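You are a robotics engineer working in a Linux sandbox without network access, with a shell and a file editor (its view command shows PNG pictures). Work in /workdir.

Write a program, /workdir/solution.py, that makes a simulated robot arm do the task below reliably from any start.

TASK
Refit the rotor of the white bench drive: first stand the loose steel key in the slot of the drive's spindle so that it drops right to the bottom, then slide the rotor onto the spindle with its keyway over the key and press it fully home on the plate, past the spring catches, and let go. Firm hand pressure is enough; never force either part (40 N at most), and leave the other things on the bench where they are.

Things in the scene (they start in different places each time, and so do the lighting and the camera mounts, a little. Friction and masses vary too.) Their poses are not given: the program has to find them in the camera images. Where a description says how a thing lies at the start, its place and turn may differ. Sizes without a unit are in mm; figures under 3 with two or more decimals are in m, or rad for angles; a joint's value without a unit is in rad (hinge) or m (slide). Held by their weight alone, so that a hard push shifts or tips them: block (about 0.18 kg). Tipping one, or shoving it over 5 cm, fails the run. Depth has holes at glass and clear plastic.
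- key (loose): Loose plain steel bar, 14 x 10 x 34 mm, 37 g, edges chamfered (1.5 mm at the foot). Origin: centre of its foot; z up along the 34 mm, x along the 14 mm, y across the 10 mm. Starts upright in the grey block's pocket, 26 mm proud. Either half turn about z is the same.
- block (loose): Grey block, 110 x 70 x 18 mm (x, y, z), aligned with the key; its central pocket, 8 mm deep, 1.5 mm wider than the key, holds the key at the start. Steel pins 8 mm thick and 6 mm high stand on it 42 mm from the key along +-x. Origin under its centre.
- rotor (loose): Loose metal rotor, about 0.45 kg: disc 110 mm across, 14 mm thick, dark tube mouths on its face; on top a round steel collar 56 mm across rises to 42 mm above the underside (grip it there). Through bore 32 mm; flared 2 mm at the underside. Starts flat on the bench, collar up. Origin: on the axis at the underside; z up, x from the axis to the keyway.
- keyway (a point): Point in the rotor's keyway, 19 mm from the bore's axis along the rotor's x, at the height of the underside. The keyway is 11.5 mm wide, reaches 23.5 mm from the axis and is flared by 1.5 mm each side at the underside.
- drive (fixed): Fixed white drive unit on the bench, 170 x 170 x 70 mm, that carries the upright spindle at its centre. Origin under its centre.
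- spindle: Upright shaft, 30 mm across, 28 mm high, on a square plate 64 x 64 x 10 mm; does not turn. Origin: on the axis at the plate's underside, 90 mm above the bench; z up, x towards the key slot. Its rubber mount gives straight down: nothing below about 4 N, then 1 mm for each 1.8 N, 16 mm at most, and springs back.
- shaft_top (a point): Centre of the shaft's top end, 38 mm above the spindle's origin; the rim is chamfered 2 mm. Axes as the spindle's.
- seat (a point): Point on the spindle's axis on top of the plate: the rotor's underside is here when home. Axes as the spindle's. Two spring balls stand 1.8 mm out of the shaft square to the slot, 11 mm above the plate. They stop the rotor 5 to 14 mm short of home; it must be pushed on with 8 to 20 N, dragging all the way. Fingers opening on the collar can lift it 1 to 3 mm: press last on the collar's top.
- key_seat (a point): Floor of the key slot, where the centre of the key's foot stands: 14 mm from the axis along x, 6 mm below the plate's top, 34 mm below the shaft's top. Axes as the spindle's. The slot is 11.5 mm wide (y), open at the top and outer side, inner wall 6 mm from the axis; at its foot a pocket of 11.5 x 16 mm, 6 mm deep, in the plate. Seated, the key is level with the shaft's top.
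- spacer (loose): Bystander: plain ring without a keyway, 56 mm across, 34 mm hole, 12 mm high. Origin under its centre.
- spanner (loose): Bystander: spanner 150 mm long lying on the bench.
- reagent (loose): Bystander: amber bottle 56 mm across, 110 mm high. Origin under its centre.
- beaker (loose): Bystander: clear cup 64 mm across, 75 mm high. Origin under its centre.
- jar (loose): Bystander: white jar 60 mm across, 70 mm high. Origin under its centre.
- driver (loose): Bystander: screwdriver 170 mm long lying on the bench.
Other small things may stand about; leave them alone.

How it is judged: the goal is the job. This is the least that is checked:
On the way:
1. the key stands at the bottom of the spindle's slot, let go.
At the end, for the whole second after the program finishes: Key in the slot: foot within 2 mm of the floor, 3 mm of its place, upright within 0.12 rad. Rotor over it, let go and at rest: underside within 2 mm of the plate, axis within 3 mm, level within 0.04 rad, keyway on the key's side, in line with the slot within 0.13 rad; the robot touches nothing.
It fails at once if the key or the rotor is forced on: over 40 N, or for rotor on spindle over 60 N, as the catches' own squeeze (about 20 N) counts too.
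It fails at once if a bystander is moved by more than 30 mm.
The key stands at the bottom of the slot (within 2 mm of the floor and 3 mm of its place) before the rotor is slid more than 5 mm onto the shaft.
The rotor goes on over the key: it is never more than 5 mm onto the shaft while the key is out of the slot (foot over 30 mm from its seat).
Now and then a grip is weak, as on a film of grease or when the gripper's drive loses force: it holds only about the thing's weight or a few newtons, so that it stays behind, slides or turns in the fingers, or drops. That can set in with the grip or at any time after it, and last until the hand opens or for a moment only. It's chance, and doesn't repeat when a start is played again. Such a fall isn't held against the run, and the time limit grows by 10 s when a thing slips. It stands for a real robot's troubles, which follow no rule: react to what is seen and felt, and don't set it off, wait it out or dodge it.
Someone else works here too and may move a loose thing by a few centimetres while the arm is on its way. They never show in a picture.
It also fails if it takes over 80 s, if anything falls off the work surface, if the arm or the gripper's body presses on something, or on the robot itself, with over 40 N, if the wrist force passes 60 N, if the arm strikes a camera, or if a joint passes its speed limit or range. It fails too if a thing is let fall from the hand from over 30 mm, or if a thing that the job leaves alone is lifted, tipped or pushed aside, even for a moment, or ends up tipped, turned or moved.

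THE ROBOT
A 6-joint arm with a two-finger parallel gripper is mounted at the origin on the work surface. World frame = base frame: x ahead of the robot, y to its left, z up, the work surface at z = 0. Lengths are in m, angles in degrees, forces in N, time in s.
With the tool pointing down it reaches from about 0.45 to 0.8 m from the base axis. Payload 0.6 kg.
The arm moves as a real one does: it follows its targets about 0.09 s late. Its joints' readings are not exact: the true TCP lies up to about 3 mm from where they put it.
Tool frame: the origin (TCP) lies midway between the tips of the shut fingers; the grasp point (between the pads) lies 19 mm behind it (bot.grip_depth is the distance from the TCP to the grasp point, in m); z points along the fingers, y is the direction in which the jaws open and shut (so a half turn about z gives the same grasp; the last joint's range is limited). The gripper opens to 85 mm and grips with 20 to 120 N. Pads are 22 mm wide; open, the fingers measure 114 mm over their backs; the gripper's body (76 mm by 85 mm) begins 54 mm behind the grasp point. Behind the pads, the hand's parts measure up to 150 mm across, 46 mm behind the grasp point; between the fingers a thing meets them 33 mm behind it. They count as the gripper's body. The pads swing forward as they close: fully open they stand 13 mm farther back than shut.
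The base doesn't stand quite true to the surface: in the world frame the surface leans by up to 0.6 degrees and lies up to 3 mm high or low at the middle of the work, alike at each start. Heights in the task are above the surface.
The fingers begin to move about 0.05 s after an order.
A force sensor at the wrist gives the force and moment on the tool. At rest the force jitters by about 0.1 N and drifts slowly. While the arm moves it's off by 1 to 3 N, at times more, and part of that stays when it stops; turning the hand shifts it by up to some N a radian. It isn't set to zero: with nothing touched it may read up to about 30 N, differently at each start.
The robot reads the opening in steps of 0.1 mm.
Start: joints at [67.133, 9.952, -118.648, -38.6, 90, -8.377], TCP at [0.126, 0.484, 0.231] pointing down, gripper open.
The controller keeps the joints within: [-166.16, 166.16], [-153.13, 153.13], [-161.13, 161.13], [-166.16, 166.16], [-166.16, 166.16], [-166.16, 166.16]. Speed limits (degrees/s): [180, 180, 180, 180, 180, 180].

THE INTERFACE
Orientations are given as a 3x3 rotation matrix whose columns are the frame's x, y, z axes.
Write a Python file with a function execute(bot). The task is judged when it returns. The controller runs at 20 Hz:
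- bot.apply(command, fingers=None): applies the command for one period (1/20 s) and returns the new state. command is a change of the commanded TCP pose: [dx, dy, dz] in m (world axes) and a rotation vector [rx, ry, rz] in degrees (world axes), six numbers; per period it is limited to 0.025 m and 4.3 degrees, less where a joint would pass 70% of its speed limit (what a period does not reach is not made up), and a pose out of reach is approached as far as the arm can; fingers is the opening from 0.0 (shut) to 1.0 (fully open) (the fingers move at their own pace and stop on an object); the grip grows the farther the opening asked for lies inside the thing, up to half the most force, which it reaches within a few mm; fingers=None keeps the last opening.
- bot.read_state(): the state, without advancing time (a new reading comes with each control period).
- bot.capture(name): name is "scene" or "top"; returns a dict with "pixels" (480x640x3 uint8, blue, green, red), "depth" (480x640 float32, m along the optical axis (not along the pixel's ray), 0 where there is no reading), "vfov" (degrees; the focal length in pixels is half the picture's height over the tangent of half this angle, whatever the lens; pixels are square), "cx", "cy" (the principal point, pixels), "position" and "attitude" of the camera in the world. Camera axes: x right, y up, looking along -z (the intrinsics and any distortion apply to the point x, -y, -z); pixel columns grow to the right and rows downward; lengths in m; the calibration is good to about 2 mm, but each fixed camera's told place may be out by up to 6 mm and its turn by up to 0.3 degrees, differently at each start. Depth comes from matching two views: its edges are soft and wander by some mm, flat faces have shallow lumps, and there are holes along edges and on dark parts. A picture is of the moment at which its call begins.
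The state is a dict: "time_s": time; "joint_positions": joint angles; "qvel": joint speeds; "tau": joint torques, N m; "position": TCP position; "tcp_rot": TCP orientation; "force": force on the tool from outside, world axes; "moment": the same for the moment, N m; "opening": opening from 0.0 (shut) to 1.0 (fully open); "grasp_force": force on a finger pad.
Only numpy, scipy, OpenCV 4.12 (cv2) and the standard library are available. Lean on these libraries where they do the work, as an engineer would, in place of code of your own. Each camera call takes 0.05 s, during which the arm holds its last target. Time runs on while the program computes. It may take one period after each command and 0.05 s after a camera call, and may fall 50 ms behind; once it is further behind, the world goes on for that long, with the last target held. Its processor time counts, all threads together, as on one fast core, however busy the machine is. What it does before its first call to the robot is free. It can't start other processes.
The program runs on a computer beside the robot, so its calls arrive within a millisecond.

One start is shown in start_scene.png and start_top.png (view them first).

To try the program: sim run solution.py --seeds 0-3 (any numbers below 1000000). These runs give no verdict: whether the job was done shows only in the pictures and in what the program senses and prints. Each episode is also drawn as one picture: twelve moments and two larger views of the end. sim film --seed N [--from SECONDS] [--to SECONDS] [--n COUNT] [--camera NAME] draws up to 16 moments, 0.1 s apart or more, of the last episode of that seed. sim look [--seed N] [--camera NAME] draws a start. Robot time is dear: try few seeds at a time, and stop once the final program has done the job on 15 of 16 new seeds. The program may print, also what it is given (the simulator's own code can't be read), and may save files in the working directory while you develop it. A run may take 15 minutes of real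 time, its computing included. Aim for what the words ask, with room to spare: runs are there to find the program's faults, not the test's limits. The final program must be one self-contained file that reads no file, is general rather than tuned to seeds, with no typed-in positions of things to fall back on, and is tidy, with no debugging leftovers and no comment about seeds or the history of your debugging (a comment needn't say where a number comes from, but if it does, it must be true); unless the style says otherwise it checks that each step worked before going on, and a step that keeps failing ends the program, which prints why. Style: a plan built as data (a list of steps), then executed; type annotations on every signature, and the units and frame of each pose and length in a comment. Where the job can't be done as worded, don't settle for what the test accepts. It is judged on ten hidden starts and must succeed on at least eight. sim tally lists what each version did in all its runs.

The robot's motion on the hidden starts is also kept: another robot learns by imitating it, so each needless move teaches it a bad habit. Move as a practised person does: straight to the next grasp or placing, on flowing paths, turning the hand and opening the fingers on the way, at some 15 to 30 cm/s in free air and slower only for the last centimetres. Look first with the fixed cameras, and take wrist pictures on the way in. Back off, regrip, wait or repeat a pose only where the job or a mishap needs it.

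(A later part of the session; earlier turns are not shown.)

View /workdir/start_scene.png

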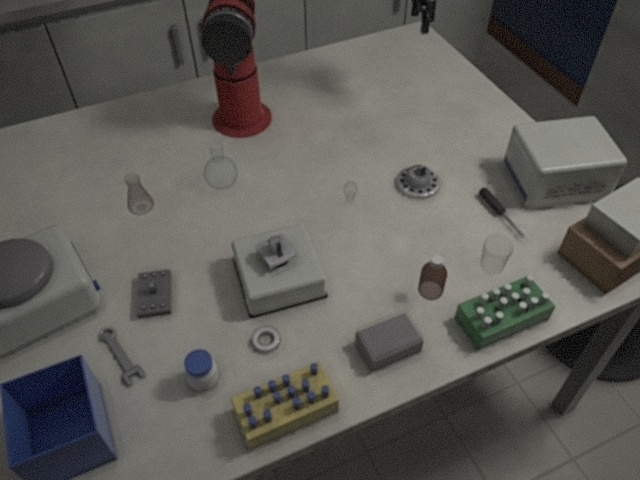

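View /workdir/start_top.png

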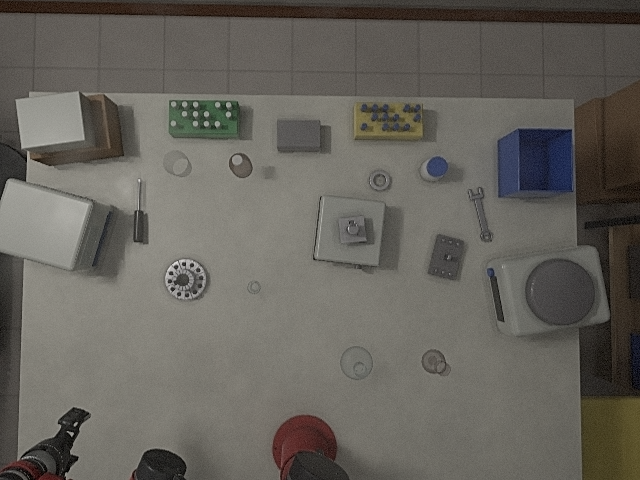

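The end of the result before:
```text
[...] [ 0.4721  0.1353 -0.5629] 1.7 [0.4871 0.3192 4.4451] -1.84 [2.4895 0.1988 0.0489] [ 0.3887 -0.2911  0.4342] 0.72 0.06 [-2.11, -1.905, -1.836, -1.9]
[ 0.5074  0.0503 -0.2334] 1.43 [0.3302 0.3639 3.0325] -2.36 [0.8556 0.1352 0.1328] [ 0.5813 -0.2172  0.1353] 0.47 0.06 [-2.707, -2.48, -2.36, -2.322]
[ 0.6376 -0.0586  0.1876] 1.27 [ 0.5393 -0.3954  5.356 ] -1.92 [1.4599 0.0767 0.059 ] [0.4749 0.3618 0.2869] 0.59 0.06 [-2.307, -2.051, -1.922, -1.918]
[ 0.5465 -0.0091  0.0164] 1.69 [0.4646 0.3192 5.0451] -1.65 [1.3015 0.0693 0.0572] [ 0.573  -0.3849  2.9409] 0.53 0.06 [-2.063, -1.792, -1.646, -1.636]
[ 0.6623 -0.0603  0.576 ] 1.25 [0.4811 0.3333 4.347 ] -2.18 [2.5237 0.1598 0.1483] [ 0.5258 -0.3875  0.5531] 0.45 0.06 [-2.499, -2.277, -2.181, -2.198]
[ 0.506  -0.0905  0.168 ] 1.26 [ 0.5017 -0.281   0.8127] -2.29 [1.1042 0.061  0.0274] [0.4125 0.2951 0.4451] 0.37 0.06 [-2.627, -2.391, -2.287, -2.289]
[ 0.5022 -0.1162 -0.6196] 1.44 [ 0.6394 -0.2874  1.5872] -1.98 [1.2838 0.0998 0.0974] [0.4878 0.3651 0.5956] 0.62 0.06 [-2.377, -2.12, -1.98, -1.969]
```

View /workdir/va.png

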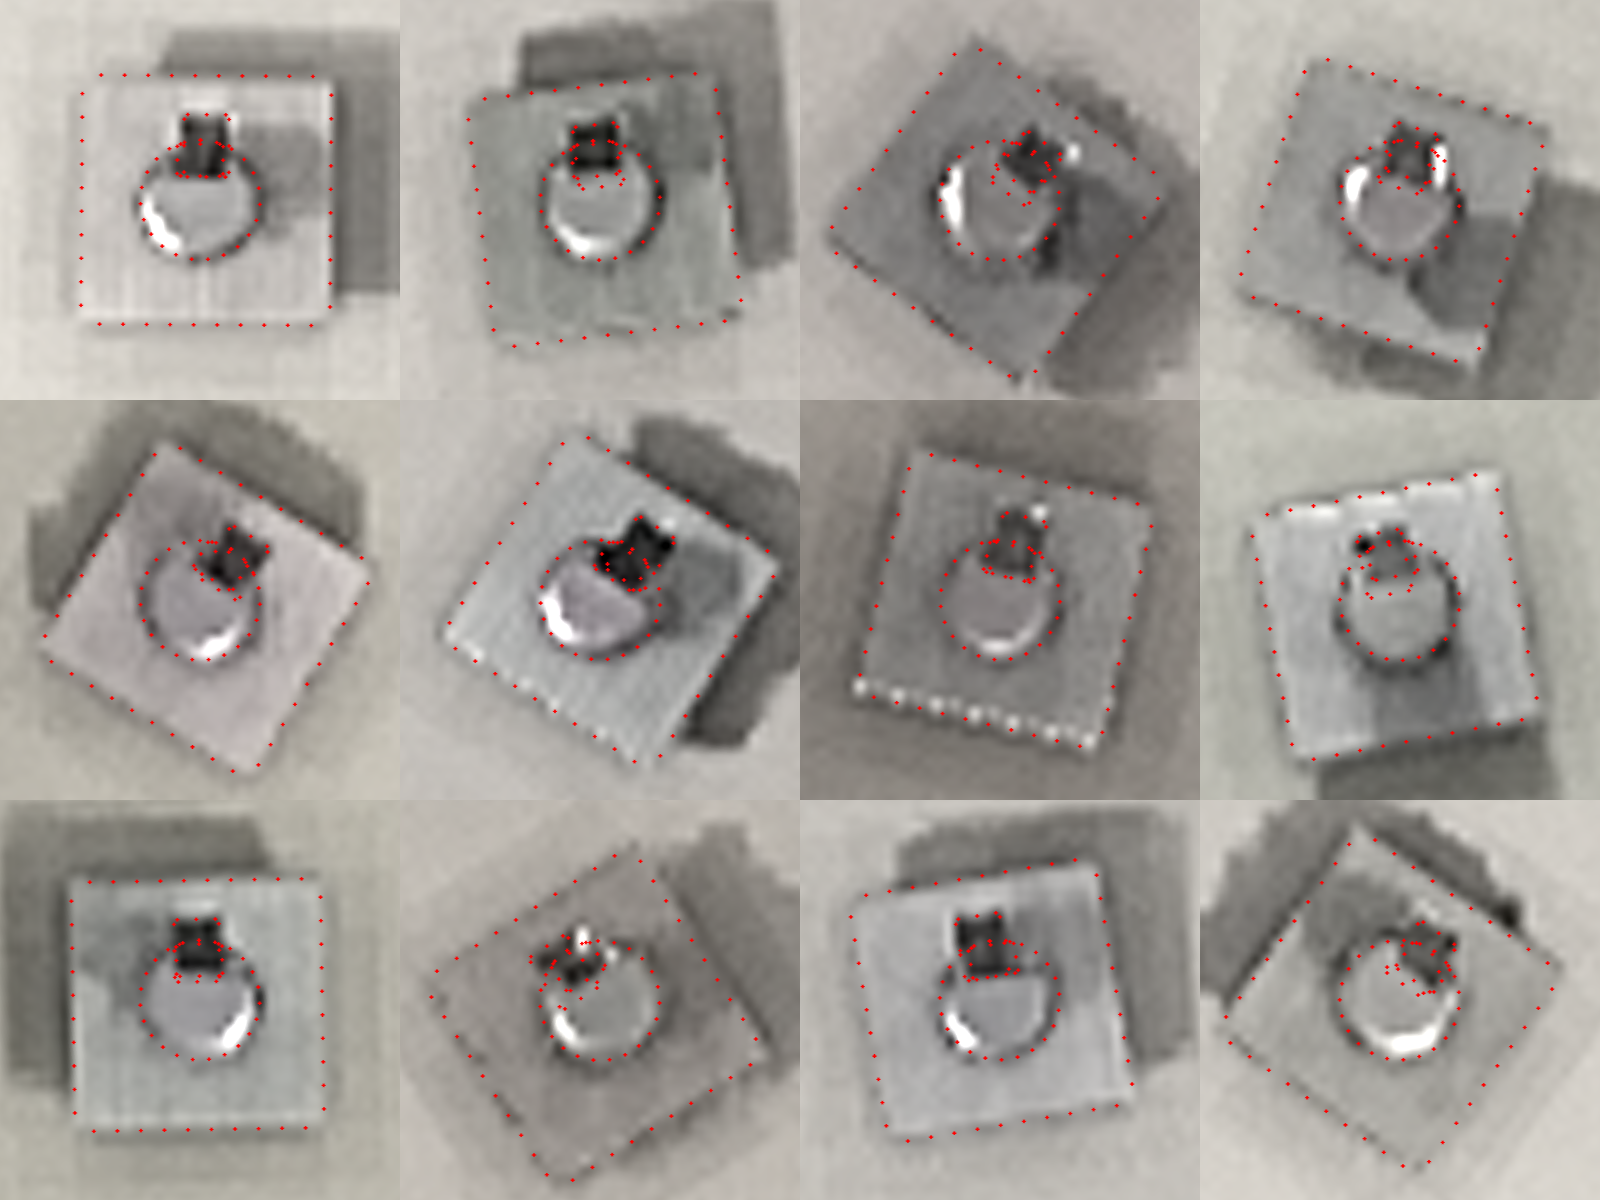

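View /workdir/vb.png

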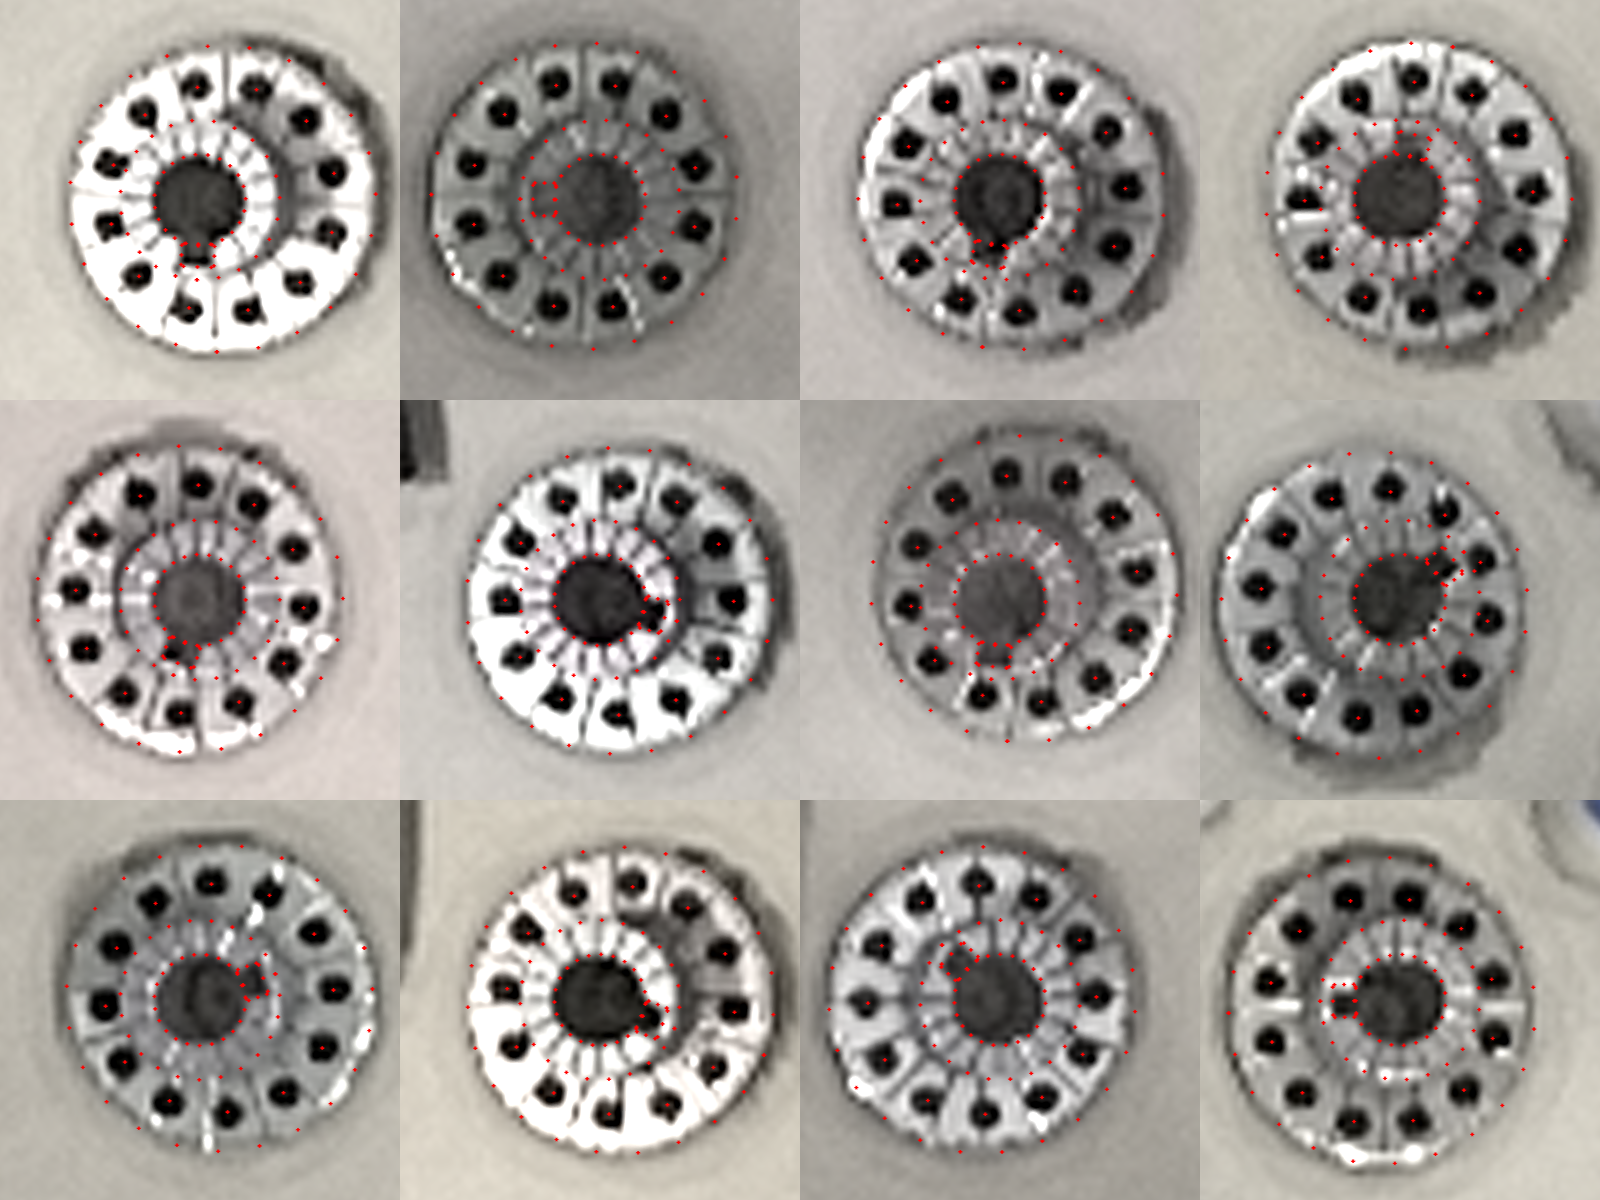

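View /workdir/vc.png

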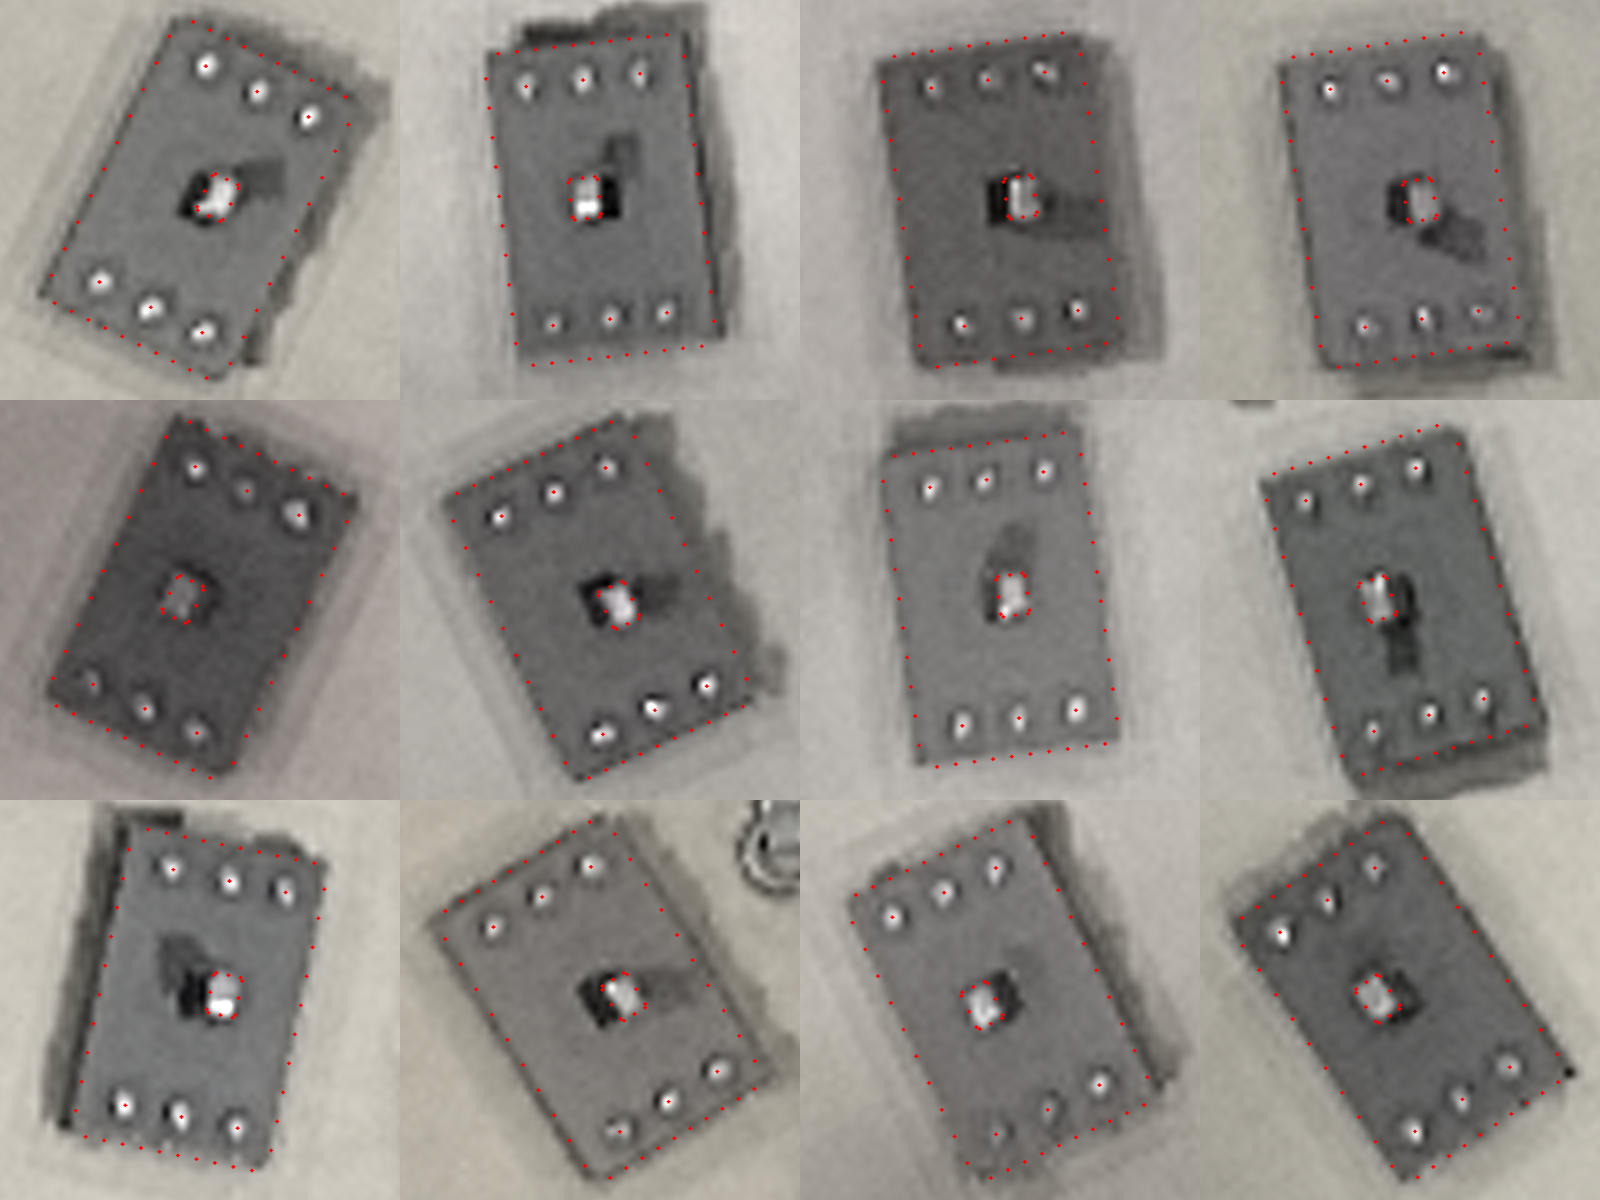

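```bash
cd /workdir; (sed '/^if __name__/,$d' v.py; for f in z.py z2.py fit.py; do sed '/^if __name__/,$d;/^from \(v\|z\|z2\) import/d' $f; done) > lib.txt
cat > ex_main.txt <<'E'
from scipy.spatial.transform import Rotation as Ro
def down(y): return np.array([[np.cos(y),np.sin(y),0],[np.sin(y),-np.cos(y),0],[0,0,-1]])
def execute(bot):
    log=[];shots=[]
    def snap(tag): 
        s=bot.read_state();shots.append((tag,s,bot.capture('top'),bot.capture('scene')))
    snap('start');c=dict(shots[0][2]);c['pixels']=c['pixels'].astype('f4')
    k,dr,ro,bl=coarse(c);sp,_=spindle(c,dr[1]);b,_=block(c,np.r_[bl[1],bl[2]]);r,_=rotor(c,ro[1]);b[2]=(b[2]+np.pi/2)%np.pi-np.pi/2
    print(sp,b,r,bot.read_state()['time_s'])
    s=bot.read_state();cur={'p':s['position'].copy(),'R':s['tcp_rot'].copy()}
    def go(p,yaw,T,f=None,hold=6):
        p0=cur['p'].copy();R0=cur['R'];rv=Ro.from_matrix(down(yaw)@R0.T).as_rotvec();n=int(T*20);u0=0
        for i in range(1,n+hold+1):
            t=min(i/n,1);u=t*t*(3-2*t);d=(np.array(p)-p0)*(u-u0)
            s=bot.apply(np.r_[d,np.degrees(rv)*(u-u0)],f);u0=u;cur['p']=cur['p']+d;log.append((cur['p'].copy(),s))
        cur['R']=down(yaw)
        print(round(s['time_s'],2),((s['position']-p)*1e3).round(2),np.degrees(Ro.from_matrix(s['tcp_rot']@down(yaw).T).as_rotvec()).round(2),s['force'].round(2),s['moment'].round(3),round(s['opening']*85,1),round(s['grasp_force'],1),s['joint_positions'].round(0))
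    go([.42,.38,.2],.6,1.5,.45);snap('way')
    go([b[0],b[1],.16],b[2],2.5);snap('high')
    go([b[0],b[1],.07],b[2],.8);snap('above')
    go([b[0],b[1],.033],b[2],.8);snap('at')
    go([b[0],b[1],.033],b[2],.8,0.0);snap('grip')
    go([b[0],b[1],.19],b[2],1.2);snap('lift')
    q=sp[:2]+.014*np.array([np.cos(sp[2]),np.sin(sp[2])])
    go([q[0],q[1],.165],sp[2],2);snap('slot')
    pickle.dump((sp,b,r,log,shots),open('data/e%05d.pkl'%(int(c['position'][0]*1e7)%100000),'wb'))
E
cat lib.txt ex_main.txt > ex.py; sim run ex.py --seeds 0-2
```

```text
seed 0: ran (13.88 s, 0.08 s of it while the program computed)
  peaks (forces smoothed over 0.04 s; joint_speed as a share of its limit): {'wrist_N': 4.96, 'joint_speed': 0.27}
  printed:
    [ 0.484125    0.059375   -0.01963495] [ 0.519875   -0.29125    -0.45814893] [ 0.461875    0.3451875  -0.03817908] 0.1833
    1.98 [0.23 1.48 3.65] [ 0.26 -0.52  0.02] [  4.78   8.29 -14.47] [ 0.144 -0.185 -0.077] 38.2 0.0 [  35.   22. -109.  -41.   90.    0.]
    4.88 [0.45 1.57 4.17] [-0.37 -0.53  0.01] [  4.88   7.66 -14.3 ] [ 0.151 -0.047  0.018] 38.2 0.0 [ -36.   30. -106.  -46.   90.  -10.]
    6.08 [0.7  1.33 3.79] [-0.36 -0.52 -0.  ] [  4.91   7.8  -14.56] [ 0.161 -0.053  0.009] 38.2 0.0 [ -36.   42. -108.  -62.   90.  -10.]
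    7.28 [0.64 1.46 3.98] [-0.36 -0.53 -0.  ] [  5.1    7.67 -14.26] [ 0.159 -0.061  0.023] 38.2 0.0 [ -36.   48. -108.  -67.   90.  -10.]
    8.48 [0.94 1.19 4.38] [-0.4  -0.57 -0.01] [  5.22   7.22 -12.71] [ 0.076 -0.089  0.014] 8.3 55.3 [ -36.   48. -108.  -67.   90.  -10.]
    10.08 [0.25 1.85 4.04] [-0.33 -0.5   0.  ] [  5.12   7.73 -14.55] [ 0.143 -0.06   0.009] 7.4 64.4 [ -36.   27. -104.  -41.   90.  -10.]
    12.48 [0.45 1.28 3.96] [-0.11 -0.62 -0.01] [  5.04   7.79 -14.42] [ 0.103 -0.128 -0.016] 7.4 64.4 [  -1.   19. -125.  -54.   90.   -0.]
seed 1: ran (13.91 s, 0.11 s of it while the program computed)
  peaks (forces smoothed over 0.04 s; joint_speed as a share of its limit): {'wrist_N': 12.79, 'joint_speed': 0.2}
  printed:
    [0.5665     0.0553125  0.11890056] [0.4915     0.2555     0.10908308] [ 0.4033125  -0.234      -0.01090831] 0.2083
    2.01 [0.23 1.48 3.65] [ 0.26 -0.52  0.02] [ 0.97 -8.11 -4.04] [-0.056  0.072 -0.122] 38.2 0.0 [  35.   22. -109.  -41.   90.    0.]
    4.91 [0.57 1.56 4.05] [-0.02 -0.64  0.01] [ 0.57 -7.85 -3.66] [-0.039  0.064 -0.131] 38.2 0.0 [  20.   26. -114.  -50.   90.   14.]
    6.11 [0.76 1.53 3.83] [-0.02 -0.64 -0.  ] [ 0.55 -7.76 -3.62] [-0.034  0.078 -0.133] 38.2 0.0 [  20.   39. -117.  -67.   90.   14.]
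    7.31 [0.65 1.45 3.99] [-0.02 -0.64 -0.  ] [ 0.65 -7.95 -3.39] [-0.046  0.063 -0.118] 38.2 0.0 [  20.   46. -117.  -73.   90.   14.]
    8.51 [4.62 3.92 8.55] [ 0.41 -1.36  0.03] [ 0.33 -5.92  8.68] [ 0.486  0.077 -0.113] 0.7 29.6 [  20.   45. -117.  -74.   90.   14.]
    10.11 [0.15 1.28 3.78] [-0.03 -0.59 -0.  ] [ 0.58 -7.99 -3.23] [-0.036  0.058 -0.125] 0.0 0.0 [  20.   22. -112.  -44.   90.   14.]
    12.51 [0.55 1.7  4.  ] [-0.01 -0.63  0.02] [ 0.65 -7.85 -3.46] [-0.05   0.07  -0.133] 0.0 0.0 [  -1.   28. -108.  -47.   90.   -8.]
seed 2: ran (13.89 s, 0.09 s of it while the program computed)
  peaks (forces smoothed over 0.04 s; joint_speed as a share of its limit): {'wrist_N': 1.42, 'joint_speed': 0.3}
  printed:
    [ 0.609     -0.0296875 -0.6130469] [ 0.52275    -0.3125      0.13853551] [ 0.4213125   0.202375   -0.19089539] 0.1917
    1.99 [0.23 1.47 3.65] [ 0.26 -0.52  0.02] [ -0.81  -3.05 -12.47] [ 0.195  0.11  -0.026] 38.2 0.0 [  35.   22. -109.  -41.   90.    0.]
    4.89 [0.36 1.5  4.14] [-0.01 -0.63 -0.01] [ -0.33  -3.42 -12.32] [ 0.214  0.011 -0.025] 38.2 0.0 [ -38.   32. -102.  -45.   90.  -46.]
    6.09 [0.68 1.36 3.76] [-0.   -0.63 -0.  ] [ -0.83  -3.   -12.41] [ 0.217  0.031 -0.004] 38.2 0.0 [ -38.   44. -105.  -59.   90.  -46.]
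    7.29 [0.67 1.49 3.98] [-0.   -0.64  0.01] [ -0.77  -3.31 -12.15] [ 0.213  0.021 -0.018] 38.2 0.0 [ -38.   49. -105.  -65.   90.  -46.]
    8.49 [0.81 1.37 4.18] [-0.02 -0.67  0.  ] [ -0.36  -3.31 -11.76] [ 0.187  0.005 -0.018] 7.6 60.4 [ -38.   49. -105.  -65.   90.  -46.]
    10.09 [0.33 1.75 4.16] [ 0.01 -0.63  0.  ] [ -0.33  -3.51 -12.33] [ 0.195  0.007 -0.012] 7.6 60.3 [ -38.   28. -100.  -39.   90.  -46.]
    12.49 [0.54 1.52 3.97] [-0.43 -0.46  0.01] [ -0.48  -3.77 -12.71] [ 0.153 -0.114  0.029] 7.6 60.3 [-10.  33. -99. -42.  90.  25.]
seed 0 drawn, picture: /workdir/pics/film_19_0.png
seed 1 drawn, picture: /workdir/pics/film_19_1.png
seed 2 drawn, picture: /workdir/pics/film_19_2.png
3 run
```

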